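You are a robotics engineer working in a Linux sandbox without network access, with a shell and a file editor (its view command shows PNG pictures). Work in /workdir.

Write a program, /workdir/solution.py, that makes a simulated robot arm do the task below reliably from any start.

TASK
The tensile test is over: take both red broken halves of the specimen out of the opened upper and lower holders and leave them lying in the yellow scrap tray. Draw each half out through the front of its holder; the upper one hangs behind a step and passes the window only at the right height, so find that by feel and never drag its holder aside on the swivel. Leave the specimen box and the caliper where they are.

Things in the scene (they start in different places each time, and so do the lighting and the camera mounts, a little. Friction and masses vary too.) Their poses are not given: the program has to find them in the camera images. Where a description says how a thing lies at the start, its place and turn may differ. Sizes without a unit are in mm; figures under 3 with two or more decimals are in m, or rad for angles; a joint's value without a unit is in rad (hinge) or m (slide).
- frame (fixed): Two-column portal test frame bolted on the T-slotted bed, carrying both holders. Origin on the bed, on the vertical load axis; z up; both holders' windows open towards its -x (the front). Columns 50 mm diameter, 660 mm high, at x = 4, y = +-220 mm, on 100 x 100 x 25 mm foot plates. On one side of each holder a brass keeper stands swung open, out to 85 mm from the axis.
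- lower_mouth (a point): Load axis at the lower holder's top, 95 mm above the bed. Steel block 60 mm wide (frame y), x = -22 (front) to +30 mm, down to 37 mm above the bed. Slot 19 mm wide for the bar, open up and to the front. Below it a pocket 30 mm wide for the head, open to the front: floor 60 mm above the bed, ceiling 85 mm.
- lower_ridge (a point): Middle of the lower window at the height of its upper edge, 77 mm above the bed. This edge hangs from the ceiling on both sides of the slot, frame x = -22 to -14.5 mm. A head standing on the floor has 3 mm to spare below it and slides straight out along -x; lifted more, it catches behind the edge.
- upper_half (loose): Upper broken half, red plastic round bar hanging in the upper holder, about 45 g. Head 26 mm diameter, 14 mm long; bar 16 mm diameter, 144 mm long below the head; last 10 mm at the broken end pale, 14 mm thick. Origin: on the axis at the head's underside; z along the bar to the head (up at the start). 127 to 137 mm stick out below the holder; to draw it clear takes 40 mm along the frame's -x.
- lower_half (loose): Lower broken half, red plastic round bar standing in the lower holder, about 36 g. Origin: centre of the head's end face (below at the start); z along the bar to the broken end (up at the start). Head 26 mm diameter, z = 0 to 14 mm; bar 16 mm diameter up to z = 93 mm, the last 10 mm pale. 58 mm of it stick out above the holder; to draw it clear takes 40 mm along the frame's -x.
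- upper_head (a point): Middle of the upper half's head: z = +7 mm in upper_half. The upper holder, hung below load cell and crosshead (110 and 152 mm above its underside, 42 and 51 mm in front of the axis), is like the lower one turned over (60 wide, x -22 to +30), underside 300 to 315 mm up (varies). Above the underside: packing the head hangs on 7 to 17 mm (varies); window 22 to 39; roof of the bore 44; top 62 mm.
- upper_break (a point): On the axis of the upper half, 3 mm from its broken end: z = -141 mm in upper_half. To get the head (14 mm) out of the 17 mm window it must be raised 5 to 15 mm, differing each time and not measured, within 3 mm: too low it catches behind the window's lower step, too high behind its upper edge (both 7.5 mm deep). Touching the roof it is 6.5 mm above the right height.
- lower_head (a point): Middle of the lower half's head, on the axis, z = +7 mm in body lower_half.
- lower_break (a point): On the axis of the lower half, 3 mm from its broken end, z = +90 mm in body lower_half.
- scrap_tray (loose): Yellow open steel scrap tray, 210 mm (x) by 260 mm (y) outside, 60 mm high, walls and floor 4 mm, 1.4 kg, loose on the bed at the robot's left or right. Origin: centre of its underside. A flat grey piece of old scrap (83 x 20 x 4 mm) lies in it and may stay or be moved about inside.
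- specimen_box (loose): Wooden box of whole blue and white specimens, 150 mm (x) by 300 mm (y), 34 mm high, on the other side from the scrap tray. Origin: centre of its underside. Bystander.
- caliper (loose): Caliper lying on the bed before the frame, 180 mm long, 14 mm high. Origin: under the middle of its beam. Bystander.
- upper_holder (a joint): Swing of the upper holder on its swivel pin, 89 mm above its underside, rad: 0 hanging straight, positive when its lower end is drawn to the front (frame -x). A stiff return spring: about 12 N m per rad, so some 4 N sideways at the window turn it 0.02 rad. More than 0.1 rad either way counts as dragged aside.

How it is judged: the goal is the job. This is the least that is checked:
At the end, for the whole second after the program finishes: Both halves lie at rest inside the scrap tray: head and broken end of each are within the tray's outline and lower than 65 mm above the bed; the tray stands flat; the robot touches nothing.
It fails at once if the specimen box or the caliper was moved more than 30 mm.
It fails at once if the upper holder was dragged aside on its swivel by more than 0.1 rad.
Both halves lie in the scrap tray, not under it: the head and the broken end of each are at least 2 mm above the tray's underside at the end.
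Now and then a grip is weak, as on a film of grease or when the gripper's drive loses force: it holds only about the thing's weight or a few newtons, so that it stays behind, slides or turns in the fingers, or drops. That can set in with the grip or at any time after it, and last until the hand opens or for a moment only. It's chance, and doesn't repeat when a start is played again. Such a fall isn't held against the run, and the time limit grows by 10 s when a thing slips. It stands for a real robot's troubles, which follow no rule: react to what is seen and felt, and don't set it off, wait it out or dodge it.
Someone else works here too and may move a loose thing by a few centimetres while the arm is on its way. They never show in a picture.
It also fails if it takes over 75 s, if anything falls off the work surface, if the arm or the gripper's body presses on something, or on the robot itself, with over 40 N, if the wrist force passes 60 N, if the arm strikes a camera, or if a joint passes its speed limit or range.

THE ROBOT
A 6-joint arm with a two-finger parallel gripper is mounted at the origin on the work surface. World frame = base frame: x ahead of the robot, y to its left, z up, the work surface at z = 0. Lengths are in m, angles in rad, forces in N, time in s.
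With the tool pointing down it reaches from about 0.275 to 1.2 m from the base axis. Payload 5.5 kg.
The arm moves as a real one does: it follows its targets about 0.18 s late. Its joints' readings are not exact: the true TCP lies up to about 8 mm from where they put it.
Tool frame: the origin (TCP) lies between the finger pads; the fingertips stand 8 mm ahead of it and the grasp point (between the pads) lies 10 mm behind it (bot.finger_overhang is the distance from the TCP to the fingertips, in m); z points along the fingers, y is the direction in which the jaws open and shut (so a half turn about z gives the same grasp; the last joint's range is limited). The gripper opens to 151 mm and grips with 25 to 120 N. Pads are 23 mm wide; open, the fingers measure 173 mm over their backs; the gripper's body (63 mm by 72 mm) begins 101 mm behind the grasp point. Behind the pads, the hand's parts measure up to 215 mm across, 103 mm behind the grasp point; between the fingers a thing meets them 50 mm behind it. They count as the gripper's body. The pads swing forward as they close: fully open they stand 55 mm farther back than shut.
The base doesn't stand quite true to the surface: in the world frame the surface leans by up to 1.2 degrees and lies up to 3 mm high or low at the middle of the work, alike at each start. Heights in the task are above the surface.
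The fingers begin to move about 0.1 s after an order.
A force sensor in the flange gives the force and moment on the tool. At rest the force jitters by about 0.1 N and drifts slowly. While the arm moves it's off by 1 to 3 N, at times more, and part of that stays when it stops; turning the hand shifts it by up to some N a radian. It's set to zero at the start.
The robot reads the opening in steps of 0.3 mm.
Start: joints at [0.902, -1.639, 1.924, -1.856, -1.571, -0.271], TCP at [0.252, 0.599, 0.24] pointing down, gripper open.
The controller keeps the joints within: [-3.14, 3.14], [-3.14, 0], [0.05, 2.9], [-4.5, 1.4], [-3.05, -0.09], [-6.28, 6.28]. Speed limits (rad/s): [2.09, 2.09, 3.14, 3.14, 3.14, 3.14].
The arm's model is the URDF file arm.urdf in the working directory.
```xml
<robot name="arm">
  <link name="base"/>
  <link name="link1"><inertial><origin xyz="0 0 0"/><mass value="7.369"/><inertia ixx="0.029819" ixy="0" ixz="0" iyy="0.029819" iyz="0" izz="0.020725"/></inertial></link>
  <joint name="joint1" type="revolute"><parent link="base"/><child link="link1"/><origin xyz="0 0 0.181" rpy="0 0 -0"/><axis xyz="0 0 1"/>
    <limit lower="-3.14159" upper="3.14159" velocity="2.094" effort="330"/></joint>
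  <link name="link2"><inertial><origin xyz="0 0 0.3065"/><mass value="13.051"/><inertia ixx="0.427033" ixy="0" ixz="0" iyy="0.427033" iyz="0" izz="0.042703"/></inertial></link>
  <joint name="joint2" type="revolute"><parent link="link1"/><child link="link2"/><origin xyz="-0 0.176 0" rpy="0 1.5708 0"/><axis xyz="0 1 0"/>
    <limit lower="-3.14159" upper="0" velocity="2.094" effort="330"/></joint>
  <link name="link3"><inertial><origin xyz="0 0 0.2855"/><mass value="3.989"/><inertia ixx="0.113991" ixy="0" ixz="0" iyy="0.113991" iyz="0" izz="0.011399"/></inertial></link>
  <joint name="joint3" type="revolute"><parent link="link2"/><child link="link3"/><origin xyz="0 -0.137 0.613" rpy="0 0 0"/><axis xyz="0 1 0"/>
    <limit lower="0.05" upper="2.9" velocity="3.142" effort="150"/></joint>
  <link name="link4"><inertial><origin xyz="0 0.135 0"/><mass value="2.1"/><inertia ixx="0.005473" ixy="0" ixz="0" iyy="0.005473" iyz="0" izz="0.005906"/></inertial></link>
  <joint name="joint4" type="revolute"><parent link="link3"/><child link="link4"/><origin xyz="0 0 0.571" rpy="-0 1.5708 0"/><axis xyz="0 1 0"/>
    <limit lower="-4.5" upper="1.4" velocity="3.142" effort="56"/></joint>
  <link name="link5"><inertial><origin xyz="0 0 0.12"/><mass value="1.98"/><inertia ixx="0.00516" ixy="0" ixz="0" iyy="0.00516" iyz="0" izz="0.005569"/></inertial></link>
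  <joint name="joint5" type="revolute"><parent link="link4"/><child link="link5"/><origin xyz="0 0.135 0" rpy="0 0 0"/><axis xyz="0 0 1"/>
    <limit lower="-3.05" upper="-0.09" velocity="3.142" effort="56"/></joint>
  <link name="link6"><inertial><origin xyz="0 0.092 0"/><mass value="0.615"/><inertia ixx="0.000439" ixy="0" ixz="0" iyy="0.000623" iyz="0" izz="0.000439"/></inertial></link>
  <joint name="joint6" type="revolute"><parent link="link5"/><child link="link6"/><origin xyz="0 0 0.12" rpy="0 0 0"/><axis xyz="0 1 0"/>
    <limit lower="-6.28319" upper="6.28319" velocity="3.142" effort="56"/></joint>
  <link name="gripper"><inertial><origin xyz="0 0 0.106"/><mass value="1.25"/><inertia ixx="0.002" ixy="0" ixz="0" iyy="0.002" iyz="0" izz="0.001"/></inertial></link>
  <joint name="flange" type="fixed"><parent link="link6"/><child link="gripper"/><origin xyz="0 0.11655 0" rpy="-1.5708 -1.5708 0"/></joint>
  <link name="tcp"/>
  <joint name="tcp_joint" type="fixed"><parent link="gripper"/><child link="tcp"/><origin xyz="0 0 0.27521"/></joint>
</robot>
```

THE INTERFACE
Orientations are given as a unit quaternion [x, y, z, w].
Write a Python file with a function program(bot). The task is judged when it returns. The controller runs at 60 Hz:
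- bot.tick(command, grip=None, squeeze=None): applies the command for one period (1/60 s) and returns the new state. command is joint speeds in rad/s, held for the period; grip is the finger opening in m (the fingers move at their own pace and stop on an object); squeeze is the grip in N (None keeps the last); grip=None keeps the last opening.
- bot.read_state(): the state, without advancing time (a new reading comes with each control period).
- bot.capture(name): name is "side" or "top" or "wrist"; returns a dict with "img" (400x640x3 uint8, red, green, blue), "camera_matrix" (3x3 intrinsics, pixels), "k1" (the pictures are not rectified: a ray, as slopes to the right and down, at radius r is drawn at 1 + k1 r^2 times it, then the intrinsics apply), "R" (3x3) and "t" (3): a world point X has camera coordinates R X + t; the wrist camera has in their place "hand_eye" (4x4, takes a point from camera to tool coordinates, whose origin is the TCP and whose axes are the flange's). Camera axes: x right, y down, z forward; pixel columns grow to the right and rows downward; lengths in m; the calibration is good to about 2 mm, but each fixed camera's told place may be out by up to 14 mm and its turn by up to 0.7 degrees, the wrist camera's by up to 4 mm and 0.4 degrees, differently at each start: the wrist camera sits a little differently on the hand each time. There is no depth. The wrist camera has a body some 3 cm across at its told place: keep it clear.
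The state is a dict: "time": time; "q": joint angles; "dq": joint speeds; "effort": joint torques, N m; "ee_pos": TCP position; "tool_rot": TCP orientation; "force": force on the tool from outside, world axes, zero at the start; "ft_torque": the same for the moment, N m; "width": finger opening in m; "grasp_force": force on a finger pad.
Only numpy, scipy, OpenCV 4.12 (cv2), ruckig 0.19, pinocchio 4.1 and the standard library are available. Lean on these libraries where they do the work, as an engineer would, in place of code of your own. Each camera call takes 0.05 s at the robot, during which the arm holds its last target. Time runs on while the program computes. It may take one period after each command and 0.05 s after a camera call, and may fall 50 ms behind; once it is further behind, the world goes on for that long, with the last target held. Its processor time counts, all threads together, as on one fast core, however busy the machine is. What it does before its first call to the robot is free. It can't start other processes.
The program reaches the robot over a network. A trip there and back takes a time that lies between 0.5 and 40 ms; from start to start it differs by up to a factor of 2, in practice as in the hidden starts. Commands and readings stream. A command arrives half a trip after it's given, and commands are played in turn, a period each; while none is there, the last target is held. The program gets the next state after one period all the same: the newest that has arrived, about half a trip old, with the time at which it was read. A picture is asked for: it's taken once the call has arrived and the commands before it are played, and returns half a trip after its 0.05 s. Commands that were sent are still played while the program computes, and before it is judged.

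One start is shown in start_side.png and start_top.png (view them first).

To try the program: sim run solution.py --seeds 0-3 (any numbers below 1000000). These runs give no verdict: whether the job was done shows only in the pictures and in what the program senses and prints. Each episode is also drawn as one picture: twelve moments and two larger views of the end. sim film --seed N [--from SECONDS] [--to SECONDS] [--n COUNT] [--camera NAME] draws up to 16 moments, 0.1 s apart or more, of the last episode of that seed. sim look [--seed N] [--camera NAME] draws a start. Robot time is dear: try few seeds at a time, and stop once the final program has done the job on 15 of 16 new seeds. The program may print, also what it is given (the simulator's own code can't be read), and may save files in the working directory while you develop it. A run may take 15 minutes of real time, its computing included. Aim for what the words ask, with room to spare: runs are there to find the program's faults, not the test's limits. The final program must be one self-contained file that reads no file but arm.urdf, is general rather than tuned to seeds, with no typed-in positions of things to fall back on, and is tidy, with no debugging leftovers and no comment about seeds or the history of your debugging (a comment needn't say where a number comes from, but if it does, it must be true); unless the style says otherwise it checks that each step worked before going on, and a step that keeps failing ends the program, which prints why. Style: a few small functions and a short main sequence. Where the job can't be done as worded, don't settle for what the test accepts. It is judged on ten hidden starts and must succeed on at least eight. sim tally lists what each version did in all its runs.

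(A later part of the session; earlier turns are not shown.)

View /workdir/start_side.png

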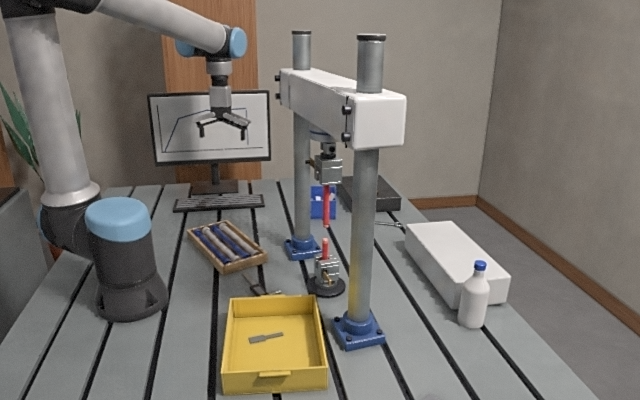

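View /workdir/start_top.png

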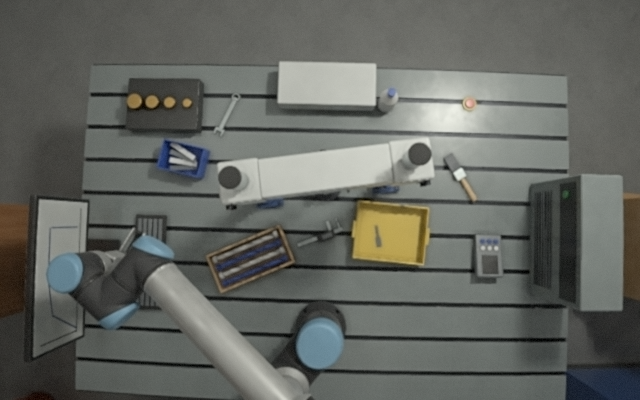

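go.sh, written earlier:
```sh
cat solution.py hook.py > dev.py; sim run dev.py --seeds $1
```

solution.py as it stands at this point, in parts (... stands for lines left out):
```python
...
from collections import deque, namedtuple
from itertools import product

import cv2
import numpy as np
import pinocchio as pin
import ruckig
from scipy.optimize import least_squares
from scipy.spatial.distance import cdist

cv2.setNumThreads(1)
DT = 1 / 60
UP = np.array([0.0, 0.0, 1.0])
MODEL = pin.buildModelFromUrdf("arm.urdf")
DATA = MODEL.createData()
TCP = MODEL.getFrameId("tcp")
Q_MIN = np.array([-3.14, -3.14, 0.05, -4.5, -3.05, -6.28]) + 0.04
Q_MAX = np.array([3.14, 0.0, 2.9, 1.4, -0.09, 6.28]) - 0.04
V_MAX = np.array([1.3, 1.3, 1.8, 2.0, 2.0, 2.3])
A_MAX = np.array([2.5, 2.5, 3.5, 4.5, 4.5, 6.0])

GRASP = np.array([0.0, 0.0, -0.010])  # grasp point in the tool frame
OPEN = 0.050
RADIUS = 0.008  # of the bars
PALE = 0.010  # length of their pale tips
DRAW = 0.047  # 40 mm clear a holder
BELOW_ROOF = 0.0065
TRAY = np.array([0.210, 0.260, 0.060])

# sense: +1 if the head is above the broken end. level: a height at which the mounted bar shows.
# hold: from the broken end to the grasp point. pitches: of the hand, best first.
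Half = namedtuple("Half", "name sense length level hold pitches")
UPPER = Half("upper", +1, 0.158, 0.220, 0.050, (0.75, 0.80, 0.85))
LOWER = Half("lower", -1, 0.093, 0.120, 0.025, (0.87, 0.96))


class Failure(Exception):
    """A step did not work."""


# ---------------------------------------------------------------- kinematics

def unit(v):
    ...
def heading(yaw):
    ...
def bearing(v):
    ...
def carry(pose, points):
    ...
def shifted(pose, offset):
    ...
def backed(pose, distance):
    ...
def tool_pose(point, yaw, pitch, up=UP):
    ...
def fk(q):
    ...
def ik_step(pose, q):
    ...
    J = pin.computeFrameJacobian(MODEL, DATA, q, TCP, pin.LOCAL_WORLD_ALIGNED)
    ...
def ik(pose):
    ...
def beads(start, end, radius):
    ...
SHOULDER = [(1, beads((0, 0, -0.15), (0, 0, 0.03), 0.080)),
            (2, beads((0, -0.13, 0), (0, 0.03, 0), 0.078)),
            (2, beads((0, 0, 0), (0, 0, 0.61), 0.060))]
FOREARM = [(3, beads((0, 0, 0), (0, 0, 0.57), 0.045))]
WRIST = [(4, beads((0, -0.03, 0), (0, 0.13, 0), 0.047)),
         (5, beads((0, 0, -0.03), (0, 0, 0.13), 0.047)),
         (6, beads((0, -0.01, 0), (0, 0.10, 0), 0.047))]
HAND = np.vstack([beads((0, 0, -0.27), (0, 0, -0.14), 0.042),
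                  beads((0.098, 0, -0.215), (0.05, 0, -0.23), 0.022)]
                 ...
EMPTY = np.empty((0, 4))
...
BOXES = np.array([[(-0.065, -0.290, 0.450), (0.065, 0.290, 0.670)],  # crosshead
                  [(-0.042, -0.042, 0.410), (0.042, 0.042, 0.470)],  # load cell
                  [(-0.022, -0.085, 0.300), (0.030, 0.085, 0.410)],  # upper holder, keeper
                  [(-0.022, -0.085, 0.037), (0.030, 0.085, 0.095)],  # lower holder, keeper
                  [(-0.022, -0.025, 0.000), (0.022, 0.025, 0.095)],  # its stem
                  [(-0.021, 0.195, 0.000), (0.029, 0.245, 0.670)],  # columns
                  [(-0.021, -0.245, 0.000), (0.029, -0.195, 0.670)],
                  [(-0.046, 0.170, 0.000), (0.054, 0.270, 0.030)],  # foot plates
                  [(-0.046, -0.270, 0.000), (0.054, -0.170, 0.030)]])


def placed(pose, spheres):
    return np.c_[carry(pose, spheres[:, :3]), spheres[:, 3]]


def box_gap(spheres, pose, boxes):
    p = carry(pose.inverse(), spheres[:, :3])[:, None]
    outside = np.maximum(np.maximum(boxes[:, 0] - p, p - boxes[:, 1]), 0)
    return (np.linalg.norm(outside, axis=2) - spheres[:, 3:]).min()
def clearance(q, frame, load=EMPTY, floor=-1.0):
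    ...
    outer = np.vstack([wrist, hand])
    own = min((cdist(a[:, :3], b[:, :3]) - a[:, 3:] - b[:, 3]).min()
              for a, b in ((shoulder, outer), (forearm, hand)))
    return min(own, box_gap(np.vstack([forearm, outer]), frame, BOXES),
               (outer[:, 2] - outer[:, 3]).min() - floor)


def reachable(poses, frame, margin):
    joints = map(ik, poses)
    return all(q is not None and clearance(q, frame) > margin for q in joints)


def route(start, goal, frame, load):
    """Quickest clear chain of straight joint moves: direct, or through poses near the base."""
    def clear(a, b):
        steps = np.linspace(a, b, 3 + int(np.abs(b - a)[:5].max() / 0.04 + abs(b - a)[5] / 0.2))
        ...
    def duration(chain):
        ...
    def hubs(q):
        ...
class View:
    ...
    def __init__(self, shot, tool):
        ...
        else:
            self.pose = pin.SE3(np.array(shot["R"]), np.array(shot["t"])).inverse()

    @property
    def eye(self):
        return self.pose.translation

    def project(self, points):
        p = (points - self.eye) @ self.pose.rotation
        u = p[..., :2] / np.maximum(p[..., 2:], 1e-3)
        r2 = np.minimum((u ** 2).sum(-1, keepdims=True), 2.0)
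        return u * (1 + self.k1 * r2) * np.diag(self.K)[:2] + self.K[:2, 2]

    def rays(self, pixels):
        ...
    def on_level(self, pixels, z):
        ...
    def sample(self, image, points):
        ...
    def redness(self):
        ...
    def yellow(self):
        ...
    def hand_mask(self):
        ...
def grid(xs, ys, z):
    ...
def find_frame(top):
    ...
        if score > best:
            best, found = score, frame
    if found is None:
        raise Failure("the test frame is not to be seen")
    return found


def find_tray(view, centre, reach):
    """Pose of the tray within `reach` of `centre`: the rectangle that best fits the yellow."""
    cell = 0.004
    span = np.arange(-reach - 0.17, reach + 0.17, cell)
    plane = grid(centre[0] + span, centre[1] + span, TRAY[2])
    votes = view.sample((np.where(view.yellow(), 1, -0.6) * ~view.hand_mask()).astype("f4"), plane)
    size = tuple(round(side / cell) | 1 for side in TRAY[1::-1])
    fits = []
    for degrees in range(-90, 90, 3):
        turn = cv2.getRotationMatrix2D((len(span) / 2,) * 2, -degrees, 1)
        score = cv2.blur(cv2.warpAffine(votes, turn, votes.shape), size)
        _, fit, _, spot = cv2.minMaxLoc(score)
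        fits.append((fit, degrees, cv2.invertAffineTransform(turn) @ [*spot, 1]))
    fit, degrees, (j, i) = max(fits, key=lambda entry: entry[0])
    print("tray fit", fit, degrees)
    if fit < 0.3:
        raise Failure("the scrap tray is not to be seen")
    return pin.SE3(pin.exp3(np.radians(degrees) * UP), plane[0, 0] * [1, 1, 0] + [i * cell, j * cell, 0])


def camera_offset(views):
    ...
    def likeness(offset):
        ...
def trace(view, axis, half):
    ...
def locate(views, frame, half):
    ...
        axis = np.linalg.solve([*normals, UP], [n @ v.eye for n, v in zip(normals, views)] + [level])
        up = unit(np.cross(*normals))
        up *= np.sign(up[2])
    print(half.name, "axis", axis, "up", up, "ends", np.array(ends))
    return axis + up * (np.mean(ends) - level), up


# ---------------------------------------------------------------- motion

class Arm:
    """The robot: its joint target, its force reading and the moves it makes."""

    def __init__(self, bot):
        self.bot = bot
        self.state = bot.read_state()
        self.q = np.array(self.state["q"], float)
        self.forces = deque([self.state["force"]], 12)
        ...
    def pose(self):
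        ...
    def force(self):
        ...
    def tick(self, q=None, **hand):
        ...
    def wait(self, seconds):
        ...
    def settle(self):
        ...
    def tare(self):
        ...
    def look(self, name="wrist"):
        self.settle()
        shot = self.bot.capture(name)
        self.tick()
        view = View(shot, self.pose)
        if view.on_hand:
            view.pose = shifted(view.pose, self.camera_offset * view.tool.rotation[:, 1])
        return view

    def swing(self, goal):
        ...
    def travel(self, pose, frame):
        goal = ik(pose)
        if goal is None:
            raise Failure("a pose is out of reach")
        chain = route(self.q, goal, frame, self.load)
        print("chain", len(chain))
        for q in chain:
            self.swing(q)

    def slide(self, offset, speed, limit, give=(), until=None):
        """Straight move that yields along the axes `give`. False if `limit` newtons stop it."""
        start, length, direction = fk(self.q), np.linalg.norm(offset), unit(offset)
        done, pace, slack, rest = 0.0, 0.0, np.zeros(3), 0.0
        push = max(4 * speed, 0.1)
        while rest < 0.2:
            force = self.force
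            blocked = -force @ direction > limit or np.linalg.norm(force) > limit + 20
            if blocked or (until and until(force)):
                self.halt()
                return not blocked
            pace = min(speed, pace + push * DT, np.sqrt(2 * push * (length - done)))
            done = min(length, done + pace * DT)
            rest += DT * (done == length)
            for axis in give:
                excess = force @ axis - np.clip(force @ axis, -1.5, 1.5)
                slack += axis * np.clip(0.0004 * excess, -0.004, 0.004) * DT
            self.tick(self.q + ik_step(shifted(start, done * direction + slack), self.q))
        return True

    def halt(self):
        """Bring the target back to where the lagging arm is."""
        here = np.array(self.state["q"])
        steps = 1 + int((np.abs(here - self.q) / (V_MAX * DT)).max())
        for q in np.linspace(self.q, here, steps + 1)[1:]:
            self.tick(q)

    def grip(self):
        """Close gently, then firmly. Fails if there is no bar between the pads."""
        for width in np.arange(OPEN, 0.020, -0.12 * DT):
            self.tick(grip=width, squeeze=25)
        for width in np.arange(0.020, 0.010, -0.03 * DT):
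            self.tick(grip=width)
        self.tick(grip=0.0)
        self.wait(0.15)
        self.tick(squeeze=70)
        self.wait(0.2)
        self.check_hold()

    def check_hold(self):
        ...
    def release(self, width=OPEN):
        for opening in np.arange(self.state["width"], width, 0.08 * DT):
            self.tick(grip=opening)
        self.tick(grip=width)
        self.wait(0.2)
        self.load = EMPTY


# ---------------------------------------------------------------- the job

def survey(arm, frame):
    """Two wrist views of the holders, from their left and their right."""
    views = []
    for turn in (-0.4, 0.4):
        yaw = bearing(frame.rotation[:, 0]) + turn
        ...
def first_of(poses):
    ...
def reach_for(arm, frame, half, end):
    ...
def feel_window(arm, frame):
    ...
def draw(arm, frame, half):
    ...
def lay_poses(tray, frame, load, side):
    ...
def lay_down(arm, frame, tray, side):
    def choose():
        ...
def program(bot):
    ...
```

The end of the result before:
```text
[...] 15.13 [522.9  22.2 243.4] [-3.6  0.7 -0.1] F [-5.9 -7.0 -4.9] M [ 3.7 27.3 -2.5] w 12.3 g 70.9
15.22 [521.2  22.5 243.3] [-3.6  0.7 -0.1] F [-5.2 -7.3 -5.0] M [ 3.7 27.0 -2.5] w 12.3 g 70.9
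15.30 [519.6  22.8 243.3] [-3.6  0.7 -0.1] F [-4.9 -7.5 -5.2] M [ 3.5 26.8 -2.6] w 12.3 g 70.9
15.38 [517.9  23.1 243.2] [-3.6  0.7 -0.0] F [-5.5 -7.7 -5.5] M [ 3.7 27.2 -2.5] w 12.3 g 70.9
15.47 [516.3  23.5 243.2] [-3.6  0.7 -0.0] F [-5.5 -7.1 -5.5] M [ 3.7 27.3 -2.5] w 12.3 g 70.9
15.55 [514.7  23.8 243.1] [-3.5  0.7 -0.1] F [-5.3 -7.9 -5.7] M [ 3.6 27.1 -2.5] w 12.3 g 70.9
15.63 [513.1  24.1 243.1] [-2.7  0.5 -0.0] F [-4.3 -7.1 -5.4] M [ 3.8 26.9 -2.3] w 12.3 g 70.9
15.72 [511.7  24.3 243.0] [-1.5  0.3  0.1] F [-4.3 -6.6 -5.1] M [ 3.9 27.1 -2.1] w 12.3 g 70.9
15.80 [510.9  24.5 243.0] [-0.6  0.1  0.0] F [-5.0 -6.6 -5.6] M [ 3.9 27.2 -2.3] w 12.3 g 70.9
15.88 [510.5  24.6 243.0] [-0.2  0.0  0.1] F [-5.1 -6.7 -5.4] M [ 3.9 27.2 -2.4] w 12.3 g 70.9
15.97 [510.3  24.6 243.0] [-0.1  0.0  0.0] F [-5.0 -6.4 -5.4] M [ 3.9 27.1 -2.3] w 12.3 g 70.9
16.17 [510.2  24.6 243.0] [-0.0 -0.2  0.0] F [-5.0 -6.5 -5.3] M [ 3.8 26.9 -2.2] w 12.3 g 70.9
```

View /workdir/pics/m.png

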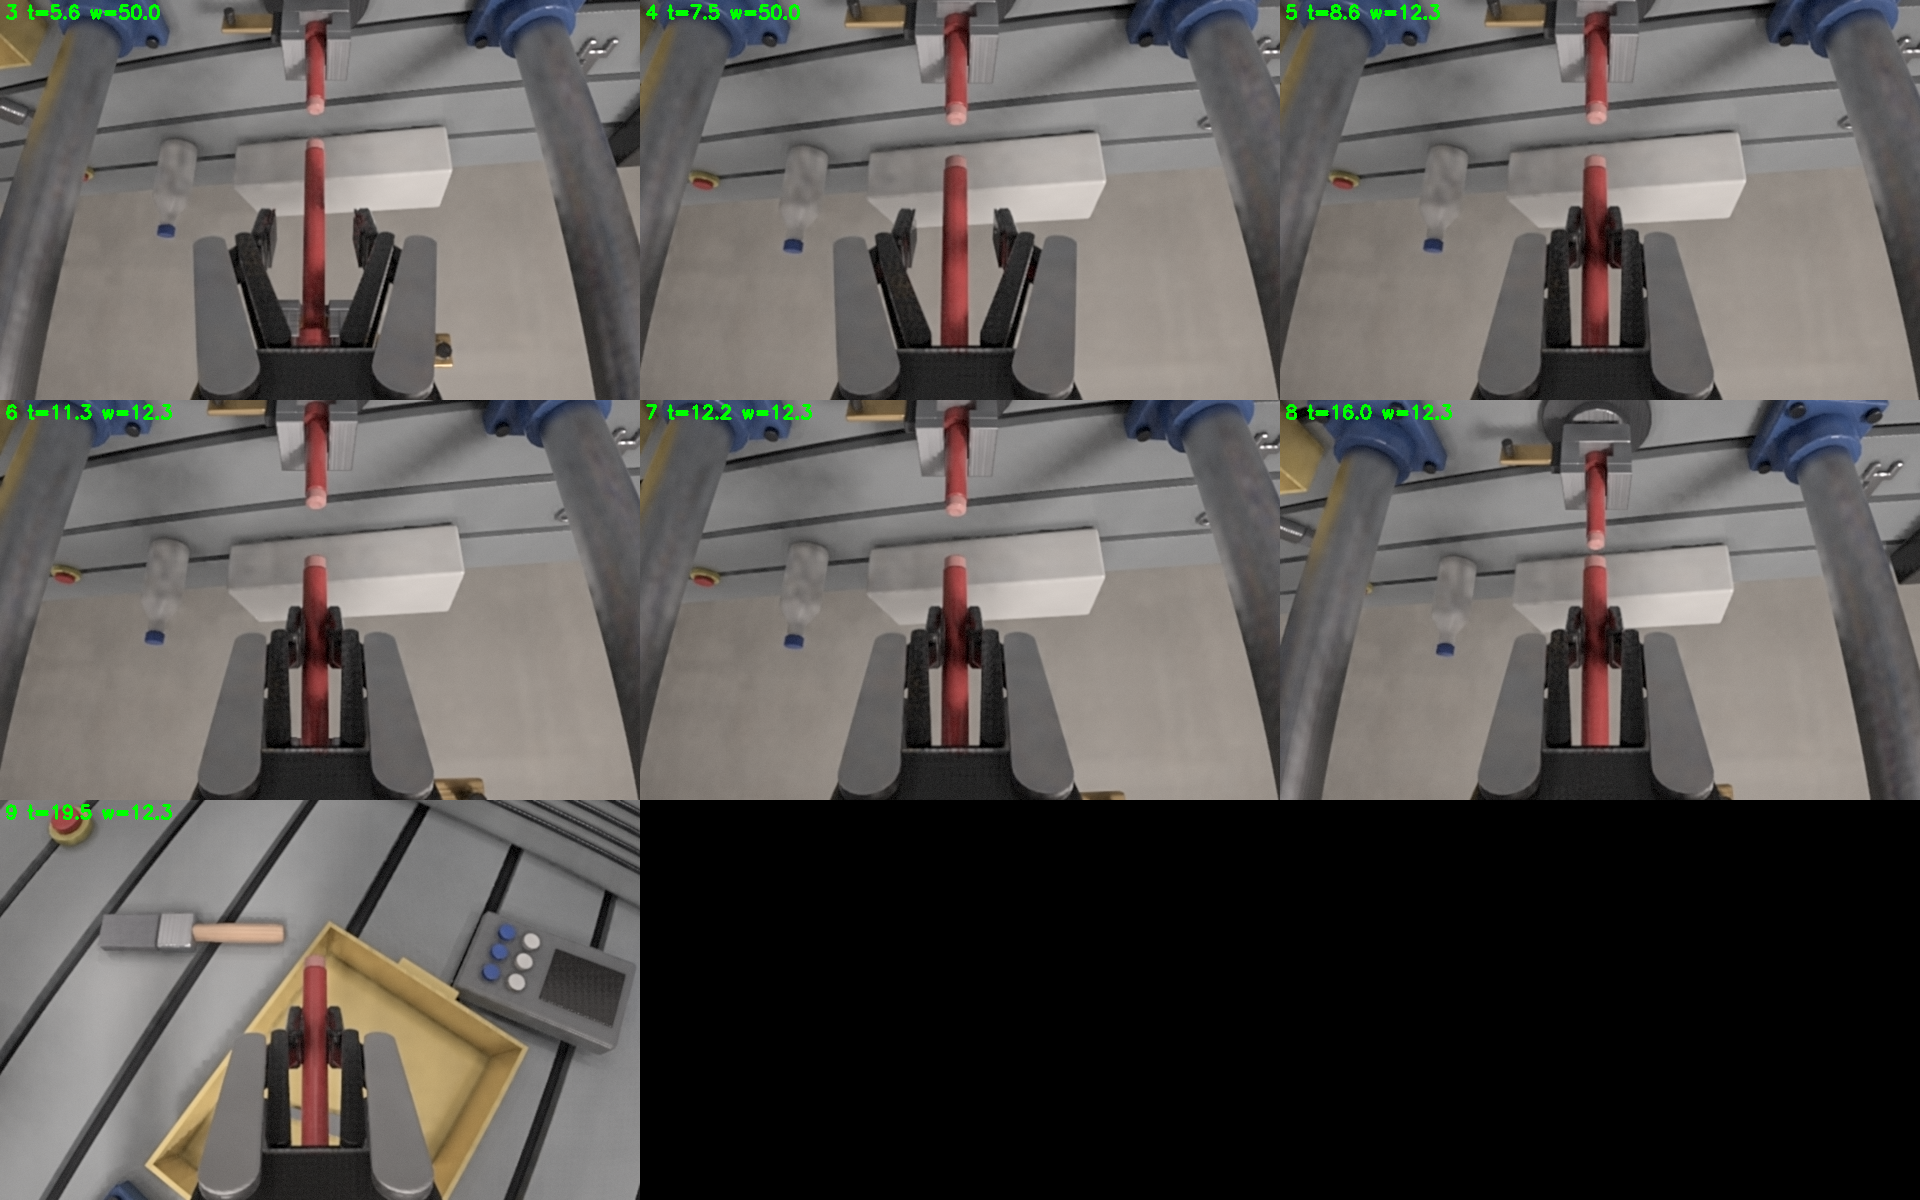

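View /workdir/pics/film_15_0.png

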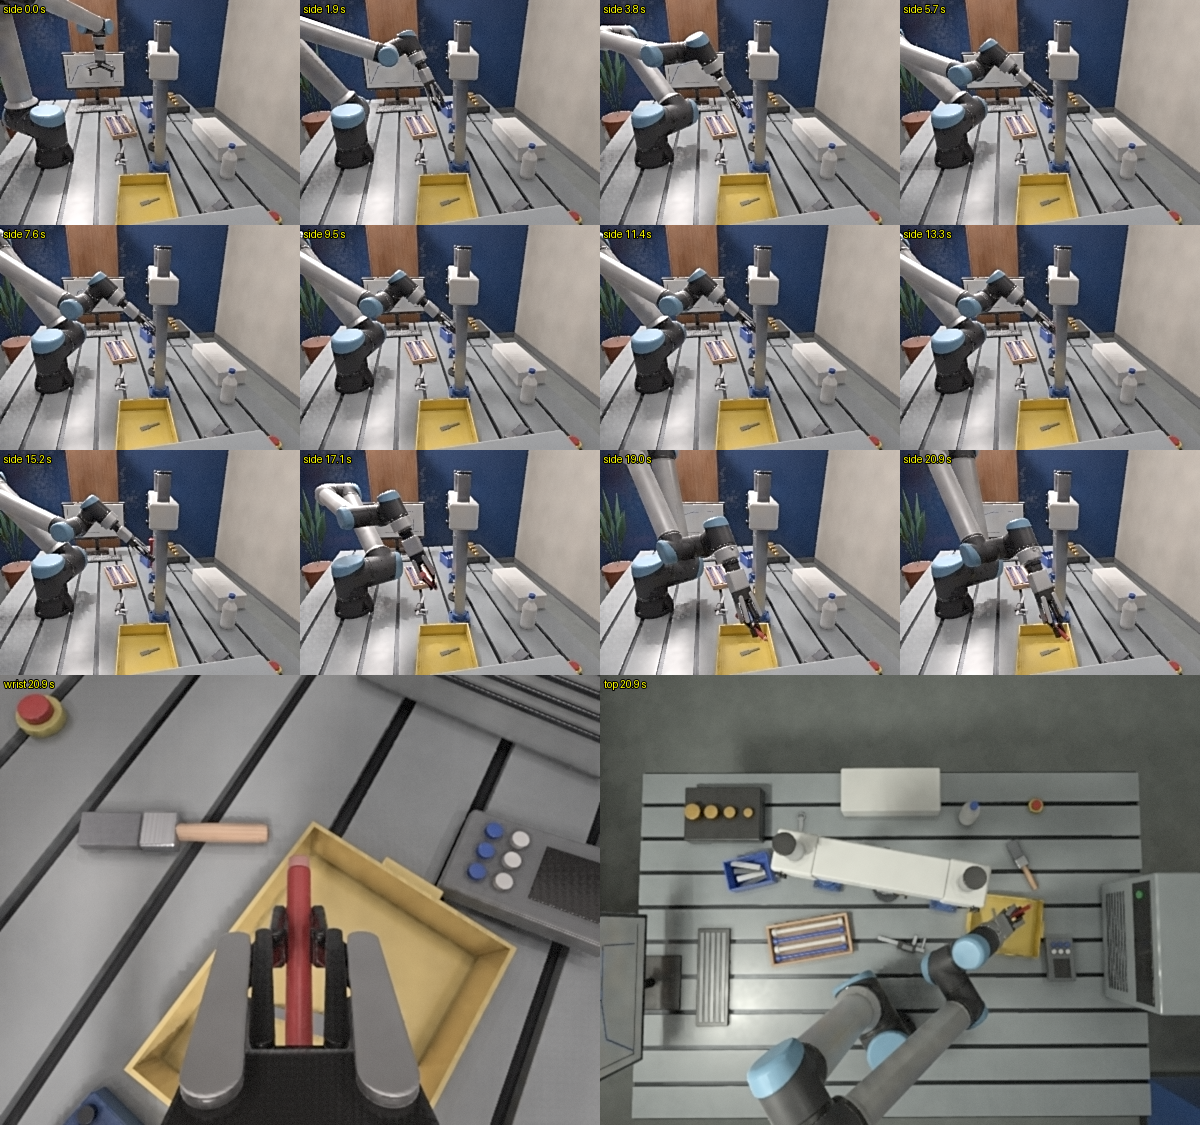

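```bash
cd /workdir; python3 - <<'E'
s=open('solution.py').read()
def rep(a,b):
    global s
    assert s.count(a)==1,a
    s=s.replace(a,b)
s=s[:s.index('# ---------------------------------------------------------------- the job')]
rep('''OPEN = 0.050
''','''AIM = np.array([0.055, 0.0, 0.250])  # tool-frame point that the camera sees clear of the hand
OPEN, NARROW = 0.050, 0.036  # finger openings at the holders and among things on the bed
''')
rep('''BELOW_ROOF = 0.0065
TRAY = np.array([0.210, 0.260, 0.060])
''','''BELOW_ROOF = 0.0067  # 6.5 mm, and the give of the contact
TRAY = np.array([0.210, 0.260, 0.060])
TRIES = 4
''')
rep('''(0.87, 0.96))
''','''(0.87, 0.96))
Bar = namedtuple("Bar", "ends area")  # the red part of a loose half, as seen
''')
rep('''

def placed(''','''WALLS = np.array([[(-0.105, -0.130, 0), (-0.101, 0.130, 0.06)],  # the tray's, likewise
                  [(0.101, -0.130, 0), (0.105, 0.130, 0.06)],
                  [(-0.105, -0.130, 0), (0.105, -0.126, 0.06)],
                  [(-0.105, 0.126, 0), (0.105, 0.130, 0.06)]])


def placed(''')
rep('''def reachable(poses, frame, margin):
    joints = map(ik, poses)
    return all(q is not None and clearance(q, frame) > margin for q in joints)
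''','''def room(frame, *poses):
    """Least clearance over some poses; negative if one is out of reach."""
    return min(-1.0 if q is None else clearance(q, frame) for q in map(ik, poses))


def first_of(poses):
    for pose in poses:
        return pose
    raise Failure("no clear pose for the hand")


def bed_level(frame, point):
    up = frame.rotation[:, 2]
    return point[2] - up @ (point - frame.translation) / up[2]
''')
rep('''def find_tray(view, centre, reach):
    """Pose of the tray within `reach` of `centre`: the rectangle that best fits the yellow."""''','''def find_tray(view, centre, reach):
    """Pose of the tray within `reach` of the bed point `centre`: best rectangle on the yellow."""''')
rep("centre[1] + span, TRAY[2])","centre[1] + span, centre[2] + TRAY[2])")
rep('''    return pin.SE3(pin.exp3(np.radians(degrees) * UP), plane[0, 0] * [1, 1, 0] + [i * cell, j * cell, 0])
''','''    origin = centre + [span[0] + i * cell, span[0] + j * cell, 0]
    return pin.SE3(pin.exp3(np.radians(degrees) * UP), origin)
''')
rep('''

# ---------------------------------------------------------------- motion
''','''

def red_bars(view, level):
    """The bar-shaped red patches in a view, taken to lie at `level`."""
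    mask = (view.redness() > 0.3) & ~view.hand_mask()
    count, labels, stats, _ = cv2.connectedComponentsWithStats(mask.astype("u1"))
    bars = []
    for label in np.flatnonzero(stats[1:count, cv2.CC_STAT_AREA] > 25) + 1:
        points = view.on_level(np.argwhere(labels == label)[:, ::-1], level)
        middle = points.mean(0)
        _, spread, axes = np.linalg.svd(points - middle, full_matrices=False)
        along = (points - middle) @ axes[0]
        sight = middle - view.eye
        area = len(points) * np.linalg.norm(sight) ** 3 / abs(sight[2]) / view.K[0, 0] ** 2
        if 0.045 < np.ptp(along) < 0.30 and spread[0] > 1.5 * spread[1] and sight[2] < 0:
            bars.append(Bar(middle + np.outer([along.min(), along.max()], axes[0]), area))
    return bars


def triangulate(views, level):
    """The red bars that show in both of two wrist views, with their ends in space."""
    bars, others = [], red_bars(views[1], level)
    for bar in red_bars(views[0], level):
        matches = [ends for other in others for ends in (other.ends, other.ends[::-1])]
        match = min(matches, key=lambda ends: np.linalg.norm(ends - bar.ends), default=None)
        if match is None or np.linalg.norm(match - bar.ends) > 0.07:
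            continue
        ends = []
        for a, b in zip(bar.ends - views[0].eye, match - views[1].eye):
            s, t = np.linalg.lstsq(np.column_stack([a, -b]), views[1].eye - views[0].eye)[0]
            ends.append((views[0].eye + s * a + views[1].eye + t * b) / 2)
        bars.append(Bar(np.array(ends), bar.area))
    return bars


def lies_in(tray, bar):
    ends = carry(tray.inverse(), bar.ends)
    return np.all(abs(ends[:, :2]) < TRAY[:2] / 2 + 0.004) and np.all(ends[:, 2] < 0.048)


def follow_slip(view, load):
    """The load moved along its axis by as much as it is seen to have slid out of the fingers."""
    near, far = load[[0, -1], :3][np.argsort(load[[0, -1], 0])]
    along = unit(far - near)
    steps = np.arange(0.010, np.linalg.norm(far - near), 0.001)
    line = carry(view.tool, GRASP + steps[:, None] * along)
    red = view.sample(view.redness(), line[None])[0]
    out = steps[np.argmax(np.r_[red[:-1], 0] < 0.3)] - (far - GRASP) @ along
    print("slid", out)
    return load + np.r_[along, 0] * (out + PALE) * (out > 0.010)


# ---------------------------------------------------------------- motion
''')
rep('''            view.pose = shifted(view.pose, self.camera_offset * view.tool.rotation[:, 1])
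''','''            view.recentre(self.camera_offset)
''')
rep('''    def project(self''','''    def recentre(self, offset):
        self.pose = shifted(self.pose, offset * self.tool.rotation[:, 1])

    def project(self''')
rep("give=(), until=None):","give=()):")
rep('''            blocked = -force @ direction > limit or np.linalg.norm(force) > limit + 20
            if blocked or (until and until(force)):
                self.halt()
                return not blocked
''','''            if -force @ direction > limit or np.linalg.norm(force) > limit + 12:
                self.halt()
                return False
''')
rep("start, length, direction = fk(self.q), np.linalg.norm(offset), unit(offset)","start, length = fk(self.q), np.linalg.norm(offset)\n        direction = offset / max(length, 1e-9)")
rep("np.clip(0.0004 * excess, -0.004, 0.004)","np.clip(0.0006 * excess, -0.004, 0.004)")
rep('''    def halt(self):''','''    def slide_to(self, pose, speed, limit, give=()):
        return self.slide(pose.translation - fk(self.q).translation, speed, limit, give)

    def halt(self):''')
s=s[:s.index('    def grip(self)')]+'''    @property
    def holding(self):
        return self.state["width"] > 0.008

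    def grip(self):
        """Close gently, then firmly. Fails unless just a bar is between the pads."""
        for width in np.arange(self.state["width"], 0.020, -0.12 * DT):
            self.tick(grip=width, squeeze=25)
        for width in np.arange(0.020, 0.011, -0.03 * DT):
            self.tick(grip=width)
        for squeeze in np.linspace(25, 55, 18):
            self.tick(grip=0.0, squeeze=squeeze)
        self.wait(0.15)
        if not self.holding or self.state["width"] > 0.019:
            raise Failure("the fingers did not close on a bar")

    def release(self, width):
        for opening in np.arange(self.state["width"], width, 0.07 * DT):
            self.tick(grip=opening)
        self.tick(grip=width)
        self.wait(0.2)
        self.load = EMPTY


# ---------------------------------------------------------------- out of the holders

def survey(arm, frame):
    """Two wrist views of the holders, from their left and their right."""
    arm.tick(grip=OPEN)
    views = []
    for turn in np.array([-0.4, 0.4]) * np.sign(arm.pose.translation[1] - frame.translation[1]):
        yaw = bearing(frame.rotation[:, 0]) + turn
        point = frame.translation - 0.10 * heading(yaw) + 0.235 * UP
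        poses = (tool_pose(point, yaw, pitch) for pitch in (1.05, 1.12, 1.2))
        arm.travel(first_of(pose for pose in poses if room(frame, pose) > 0.02), frame)
        views.append(arm.look())
    return views


def calibrate(arm, frame, views):
    """Centre the wrist camera on the jaws, and return the frame as that camera sees it."""
    arm.camera_offset = camera_offset(views)
    for view in views:
        view.recentre(arm.camera_offset)
    (_, up), (lower_end, _) = (locate(views, frame, half) for half in (UPPER, LOWER))
    across = unit(np.cross(up, frame.rotation[:, 0]))
    return pin.SE3(np.column_stack([np.cross(across, up), across, up]), lower_end - 0.153 * up)


def reach_for(arm, frame, half, end):
    """Put the open fingers round a mounted half."""
    inward, _, up = frame.rotation.T
    point = end + half.sense * half.hold * up
    poses = (tool_pose(point, bearing(inward) + turn, pitch, up)
             for turn, pitch in product((0, 0.2, -0.2, 0.4, -0.4), half.pitches))
    grasp = first_of(pose for pose in poses if room(frame, pose) > 0.002 and
                     room(frame, backed(pose, 0.055), shifted(pose, -DRAW * inward)) > 0.012)
    arm.tick(grip=OPEN)
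    arm.travel(backed(grasp, 0.055), frame)
    line, height = trace(arm.look(), end, half)
    jaws = grasp.rotation[:, 1]
    fix = jaws * (jaws @ (line.mean(0) - point)) + up * (height - end[2])
    print("fix", fix * 1e3, "pitch", np.arcsin(-grasp.rotation[2, 2]), bearing(jaws) - bearing(frame.rotation[:, 1]))
    arm.tare()
    if not arm.slide_to(shifted(grasp, fix), 0.08, 7):
        raise Failure("the hand met something on its way in")
    arm.tare()


def feel_window(arm, frame, nudge):
    """Raise the upper half until it touches the roof, then lower it to the window."""
    _, across, up = frame.rotation.T
    if arm.slide(0.025 * up, 0.009, 3, [across]):
        raise Failure("no roof felt, so it did not rise with the hand")
    print("roof", arm.pose.translation, arm.force)
    arm.slide((nudge - BELOW_ROOF) * up, 0.015, 4, [across])


def draw(arm, frame, half):
    """Draw the gripped half out to the front; if it catches, go back and find the height anew."""
    inward, across, up = frame.rotation.T
    seat = fk(arm.q)
    for nudge in (0, 0.001, -0.001):
        if half is UPPER:
            feel_window(arm, frame, nudge)
        else:
            arm.slide_to(shifted(seat, (0.0013 - nudge) * up), 0.01, 4, [across])
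        if (arm.slide(-0.006 * inward, 0.008, 4, [across, up])
                and arm.slide((0.006 - DRAW) * inward, 0.025, 4, [across, up])):
            break
        print(f"The {half.name} half caught; going back.", arm.force, arm.pose.translation - seat.translation)
        arm.slide(inward * (inward @ (seat.translation - fk(arm.q).translation)), 0.015, 4, [across])
    else:
        arm.slide_to(seat, 0.015, 3, [across])
        raise Failure("it keeps catching in its holder")
    if not arm.holding:
        raise Failure("it slipped out of the fingers")
    tip = -half.sense * arm.pose.rotation.T @ up
    load = beads(GRASP + half.hold * tip, GRASP + (half.hold - half.length + 0.007) * tip, 0.013)
    arm.load = follow_slip(arm.look(), load)


def back_off(arm):
    """Let go and withdraw the fingers after a failed step."""
    arm.release(NARROW)
    arm.tare()
    if ik(backed(arm.pose, 0.04)) is not None:
        arm.slide_to(backed(arm.pose, 0.04), 0.08, 10)


# ---------------------------------------------------------------- into the tray

def lookout(frame, point, yaws, pitches):
    """A pose from which the wrist camera has a free view of `point`, with room to step aside."""
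    poses = (tool_pose(np.zeros(3), yaw, pitch) for yaw, pitch in product(yaws, pitches))
    poses = (shifted(pose, point - pose.act(AIM)) for pose in poses)
    return first_of(pose for pose in poses if room(frame, pose) > 0.035)


def lay_yaws(tray):
    """Hand yaws over the tray that lean the wrist towards the middle of the bed."""
    inward = -np.sign(tray.translation[1])
    return [inward * (np.pi / 2 + turn) for turn in (0.15, 0.35, 0.55, 0.75, 0.95)]


def tray_lookout(frame, tray):
    return lookout(frame, tray.translation, lay_yaws(tray), (2.05, 1.85, 1.65))


def lay_pose(frame, tray, load, others):
    """The pose that lays the load flat in the tray, farthest from walls, frame and `others`."""
    along = unit(load[-1, :3] - load[0, :3])
    pitch = np.clip(np.arccos(-along[2] * np.sign(along[0])) - 0.08, 0.85, 2.33)
    taken = [beads(*bar.ends, 0.010)[:, :3] for bar in others]
    fingers = np.vstack([load, HAND[HAND[:, 2] > -0.035]])
    options = []
    for yaw, x, y in product(lay_yaws(tray), (-0.04, -0.02, 0, 0.02, 0.04), (-0.025, 0, 0.025)):
        pose = tool_pose(np.zeros(3), yaw + np.pi * (pitch < 1.3), pitch)
        middle = carry(pose, load[:, :3]).mean(0) * [1, 1, 0]
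        pose = shifted(pose, tray.act(np.array([x, y, 0.025])) - middle)
        gap = box_gap(placed(pose, np.vstack([HAND, load])), tray, WALLS)
        apart = min([cdist(placed(pose, fingers)[:, :2], t[:, :2]).min() for t in taken] + [0.04])
        aside = 0.3 * abs(x) * (not others)  # leaves a lane free for the next one
        options.append((min(gap, 0.025) + 0.1 * gap + apart + aside, gap, pose))
    options.sort(key=lambda option: -option[0])
    return first_of(pose for _, gap, pose in options if gap > 0.008
                    and room(frame, pose, shifted(pose, 0.12 * UP)) > 0.025)


def lower_until_touch(arm, pose):
    """Go down on to `pose`, or a little past it. Returns the height above it of the touch."""
    arm.tare()
    if arm.slide_to(shifted(pose, 0.018 * UP), 0.08, 4):
        arm.slide(-0.035 * UP, 0.022, 3)
    return arm.pose.translation[2] - pose.translation[2]


def tip_over(arm, pose, height):
    """Lay down a bar that hangs from the fingers: rest its end on the floor and sweep past it."""
    heavy = unit(pose.rotation @ (arm.load[:, :3].mean(0) - GRASP) * [1, 1, 0])
    arm.tick(squeeze=25)
    arm.slide(0.008 * UP, 0.05, 8)
    arm.slide(0.7 * height * heavy, 0.08, 6)
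    arm.slide_to(pose, 0.05, 14)


def lay_down(arm, frame, tray):
    """Lay the held half in the tray, after a fresh look at where that stands. Returns the tray."""
    arm.travel(tray_lookout(frame, tray), frame)
    if not arm.holding:
        raise Failure("it slipped out of the fingers on the way")
    view = arm.look()
    tray = find_tray(view, tray.translation, 0.09)
    arm.load = follow_slip(view, arm.load)
    others = [bar for bar in red_bars(view, tray.translation[2] + 0.012)
              if lies_in(tray, bar) and not is_held(view, bar)]
    pose = lay_pose(frame, tray, arm.load, others)
    print("tray", tray.translation, len(others), tray.actInv(pose.translation))
    arm.travel(shifted(pose, 0.12 * UP), frame)
    if not arm.holding:
        raise Failure("it slipped out of the fingers over the tray")
    height = lower_until_touch(arm, pose)
    print("touch", height, arm.force)
    if height > 0.025:
        print("It touched down early, so it hangs askew; tipping it over.")
        tip_over(arm, pose, height)
    arm.slide(0.001 * UP, 0.02, 10)
    arm.release(NARROW)
    arm.slide_to(shifted(pose, 0.10 * UP), 0.2, 15)
    return tray


def is_held(view, bar):
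    """Whether a red patch sticks out from between the fingers."""
    return cdist(view.project(bar.ends), view.project(view.tool.translation)[None]).min() < 22


def unload(arm, frame, tray, half, views):
    """Take a half from its holder to the tray, trying again for as long as it stays mounted."""
    for attempt in range(TRIES):
        views = survey(arm, frame) if attempt else views
        try:
            end, _ = locate(views, frame, half)
        except Failure as why:
            print(f"Left to be picked up later: {why}.")
            return tray
        try:
            reach_for(arm, frame, half, end)
            arm.grip()
            draw(arm, frame, half)
            return lay_down(arm, frame, tray)
        except Failure as why:
            print(f"Trouble with the {half.name} half: {why}.")
            back_off(arm)
    raise Failure(f"the {half.name} half did not come out in {TRIES} tries")


# ---------------------------------------------------------------- checking and tidying up

def still_view(arm, level):
    """A wrist view, once the bars in it have stopped rolling."""
    before = None
    for _ in range(16):
        view = arm.look()
        now = np.array([bar.ends.mean(0) for bar in red_bars(view, level)]).reshape(-1, 3)
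        if before is not None and now.shape == before.shape and np.all(abs(now - before) < 0.001):
            break
        before = now
        arm.wait(0.3)
    return view


def inspect(arm, frame, pose, level):
    """Look from `pose` and from beside it. Returns the first view and the bars in space."""
    arm.travel(pose, frame)
    view = still_view(arm, level)
    beside = [shifted(pose, side * pose.rotation[:, 1]) for side in (-0.08, 0.08)]
    arm.travel(max(beside, key=lambda other: room(frame, other)), frame)
    return view, triangulate([view, arm.look()], level)


def check_tray(arm, frame, tray):
    """The tray's pose, and how many halves lie in it."""
    view, bars = inspect(arm, frame, tray_lookout(frame, tray), tray.translation[2] + 0.012)
    tray = find_tray(view, tray.translation, 0.09)
    print("bars", [(carry(tray.inverse(), bar.ends).round(3).tolist(), round(bar.area * 1e6)) for bar in bars])
    # Two halves that touch make one patch, larger than the 25 cm2 of the upper one.
    return tray, sum(1 + (bar.area > 0.0034) for bar in bars if lies_in(tray, bar))


def sightings(arm, frame, tray):
    """Places outside the tray where something like a half shows, from ever more viewpoints."""
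    def seen_in(views):
        bars = [bar for view in views for bar in red_bars(view, frame.translation[2] + 0.012)]
        return [bar.ends.mean(0) for bar in bars if not lies_in(tray, bar)]

    yield from seen_in([arm.look(name) for name in ("wrist", "top", "side")])
    yield from seen_in(survey(arm, frame) + [arm.look("top"), arm.look("side")])
    yield tray.translation


def find_stray(arm, frame, tray):
    """A half that is not lying in the tray, measured from close by."""
    tried = []
    for place in sightings(arm, frame, tray):
        if any(np.linalg.norm(place - other) < 0.08 for other in tried):
            continue
        tried.append(place)
        print("sighting", place)
        yaws = bearing(place) + np.array([0, 0.5, -0.5])
        try:
            pose = lookout(frame, place, yaws, (1.57, 1.3, 1.1, 0.9))
        except Failure:
            continue
        for bar in inspect(arm, frame, pose, bed_level(frame, place) + 0.012)[1]:
            if not lies_in(tray, bar):
                return bar
    raise Failure("a half is neither in the tray nor anywhere in sight")


def stray_grasp(frame, tray, bar, share):
    """The clearest grasp across a loose bar, about `share` of the way along it."""
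    axis = unit(bar.ends[1] - bar.ends[0])
    yaws = bearing(axis) + np.arange(0, 2 * np.pi, np.pi / 4 if abs(axis[2]) > 0.9 else np.pi)
    options = []
    for yaw, lean, roll, step in product(yaws, (0, 0.35, -0.35, 0.7, -0.7), (0, 0.3, -0.3),
                                         (0, 0.2, -0.2)):
        point = bar.ends[0] + (share + step) * (bar.ends[1] - bar.ends[0])
        pose = tool_pose(point, yaw, np.pi / 2 + lean, pin.exp3(roll * heading(yaw)) @ UP)
        pose = backed(pose, 0.005)
        if abs(axis @ pose.rotation[:, 2]) < 0.8 and abs(axis @ pose.rotation[:, 1]) < 0.2:
            gap = min(room(frame, pose, backed(pose, 0.09)),
                      box_gap(placed(pose, HAND), tray, WALLS))
            effort = abs(lean) + 2 * abs(roll) + abs(step) + 0.1 * (heading(yaw)[0] < 0)
            options.append((min(gap, 0.015) - 0.008 * effort, gap, pose))
    options.sort(key=lambda option: -option[0])
    return first_of(pose for _, gap, pose in options if gap > -0.006)


def pick_up(arm, frame, tray, bar, share):
    """Grip a loose half and lift it."""
    print("stray", bar)
    grasp = stray_grasp(frame, tray, bar, share)
    arm.tick(grip=NARROW)
    arm.travel(backed(grasp, 0.09), frame)
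    arm.tare()
    if not (arm.slide_to(backed(grasp, 0.018), 0.08, 4) and arm.slide_to(grasp, 0.02, 3)):
        arm.slide_to(backed(arm.pose, 0.004), 0.03, 10)  # the pads swing forward as they close
    print("pick at", arm.pose.translation - grasp.translation)
    arm.grip()
    arm.load = beads(*carry(grasp.inverse(), bar.ends), 0.013)
    if not (arm.slide_to(backed(grasp, 0.09), 0.1, 10) and arm.holding):
        raise Failure("it did not come up with the hand")


def tidy_up(arm, frame, tray):
    """Check that both halves lie in the tray, and fetch any that do not."""
    for share in (0.5, 0.4, 0.6, 0.5, None):
        tray, count = check_tray(arm, frame, tray)
        if count >= 2:
            return
        if share is None:
            raise Failure("a fallen half could not be brought to the tray")
        bar = find_stray(arm, frame, tray)
        try:
            pick_up(arm, frame, tray, bar, share)
            tray = lay_down(arm, frame, tray)
        except Failure as why:
            print(f"Trouble with a fallen half: {why}.")
            back_off(arm)


def program(bot):
    arm = Arm(bot)
    try:
        top = arm.look("top")
        frame, tray = find_frame(top), find_tray(top, np.array([0.4, 0.0, 0.0]), 0.5)
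        print("frame", frame.translation, bearing(frame.rotation[:, 0]), "tray", tray.translation)
        views = survey(arm, frame)
        frame = calibrate(arm, frame, views)
        tray.translation[2] = bed_level(frame, tray.translation)
        for half in (UPPER, LOWER):
            tray = unload(arm, frame, tray, half, views)
        tidy_up(arm, frame, tray)
        print("Both halves lie in the scrap tray.")
    except Failure as why:
        print(f"Stopped: {why}.")
'''
rep("from scipy.optimize import least_squares\n","")
rep('''        print("chain", len(chain))
''','')
open('solution.py','w').write(s)
E
sh go.sh 0
```

```text
seed 0: ran (58.28 s, 0.56 s of it while the program computed)
  peaks (forces smoothed over 0.04 s; joint_speed as a share of its limit): {'wrist_N': 23.16, 'joint_speed': 0.73}
  printed:
    [0.1] tray fit 0.9073315858840942 -6
    [0.1] frame [0.5511 0.0253 0.    ] -0.19075555119526477 tray [ 0.4104 -0.4174  0.    ]
    [4.1] offset -0.0010000000000000122 0.687061939471021
    [4.1] upper axis [0.5496 0.0172 0.2375] up [-0.0262  0.0244  0.9994] ends [0.194  0.1937]
    [4.1] lower axis [0.553  0.0152 0.1245] up [-0.0228  0.0169  0.9996] ends [0.1634 0.1626]
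    [4.1] upper axis [0.5496 0.0172 0.2375] up [-0.0263  0.0244  0.9994] ends [0.194  0.1937]
    [5.7] fix [-0.0268 -0.2213 -0.507 ] pitch 0.7194717013869169 0.0005758589403292991
    [10.4] roof [0.5562 0.016  0.2509] [ 0.7677 -0.8628 -4.1889]
    [14.4] slid -0.004000000000000038
    [17.1] tray fit 0.7675691246986389 -6
    [17.1] slid -0.004000000000000038
    [17.1] tray [ 0.4108 -0.4134  0.0167] 0 [ 0.0393 -0.0501  0.0172]
    [24.4] touch -0.00543108258380396 [-2.716   4.2942 11.7514]
    [26.0] lower axis [0.553  0.0152 0.1243] up [-0.0222  0.0167  0.9996] ends [0.1634 0.1621]
    [30.8] fix [0.0595 0.5557 1.5255] pitch 0.8394288343978996 0.0005758589403292991
    [37.2] slid 0.019999999999999886
    [39.5] tray fit 0.6807507276535034 -6
    [39.5] slid -0.0050000000000000044
    [39.5] tray [ 0.4108 -0.4134  0.0167] 1 [0.0221 0.0117 0.0177]
    [46.8] touch -0.002921307848058899 [-0.1983  1.6131  7.514 ]
    [56.9] tray fit 0.6823151707649231 -6
    [56.9] bars [([[0.057, -0.097, 0.002], [-0.039, 0.025, 0.003]], 2322), ([[0.07, -0.041, 0.007], [0.021, 0.034, 0.004]], 1513)]
    [56.9] Both halves lie in the scrap tray.
    LOG 7203
seed 0 drawn, picture: /workdir/pics/film_16_0.png
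1 run
```

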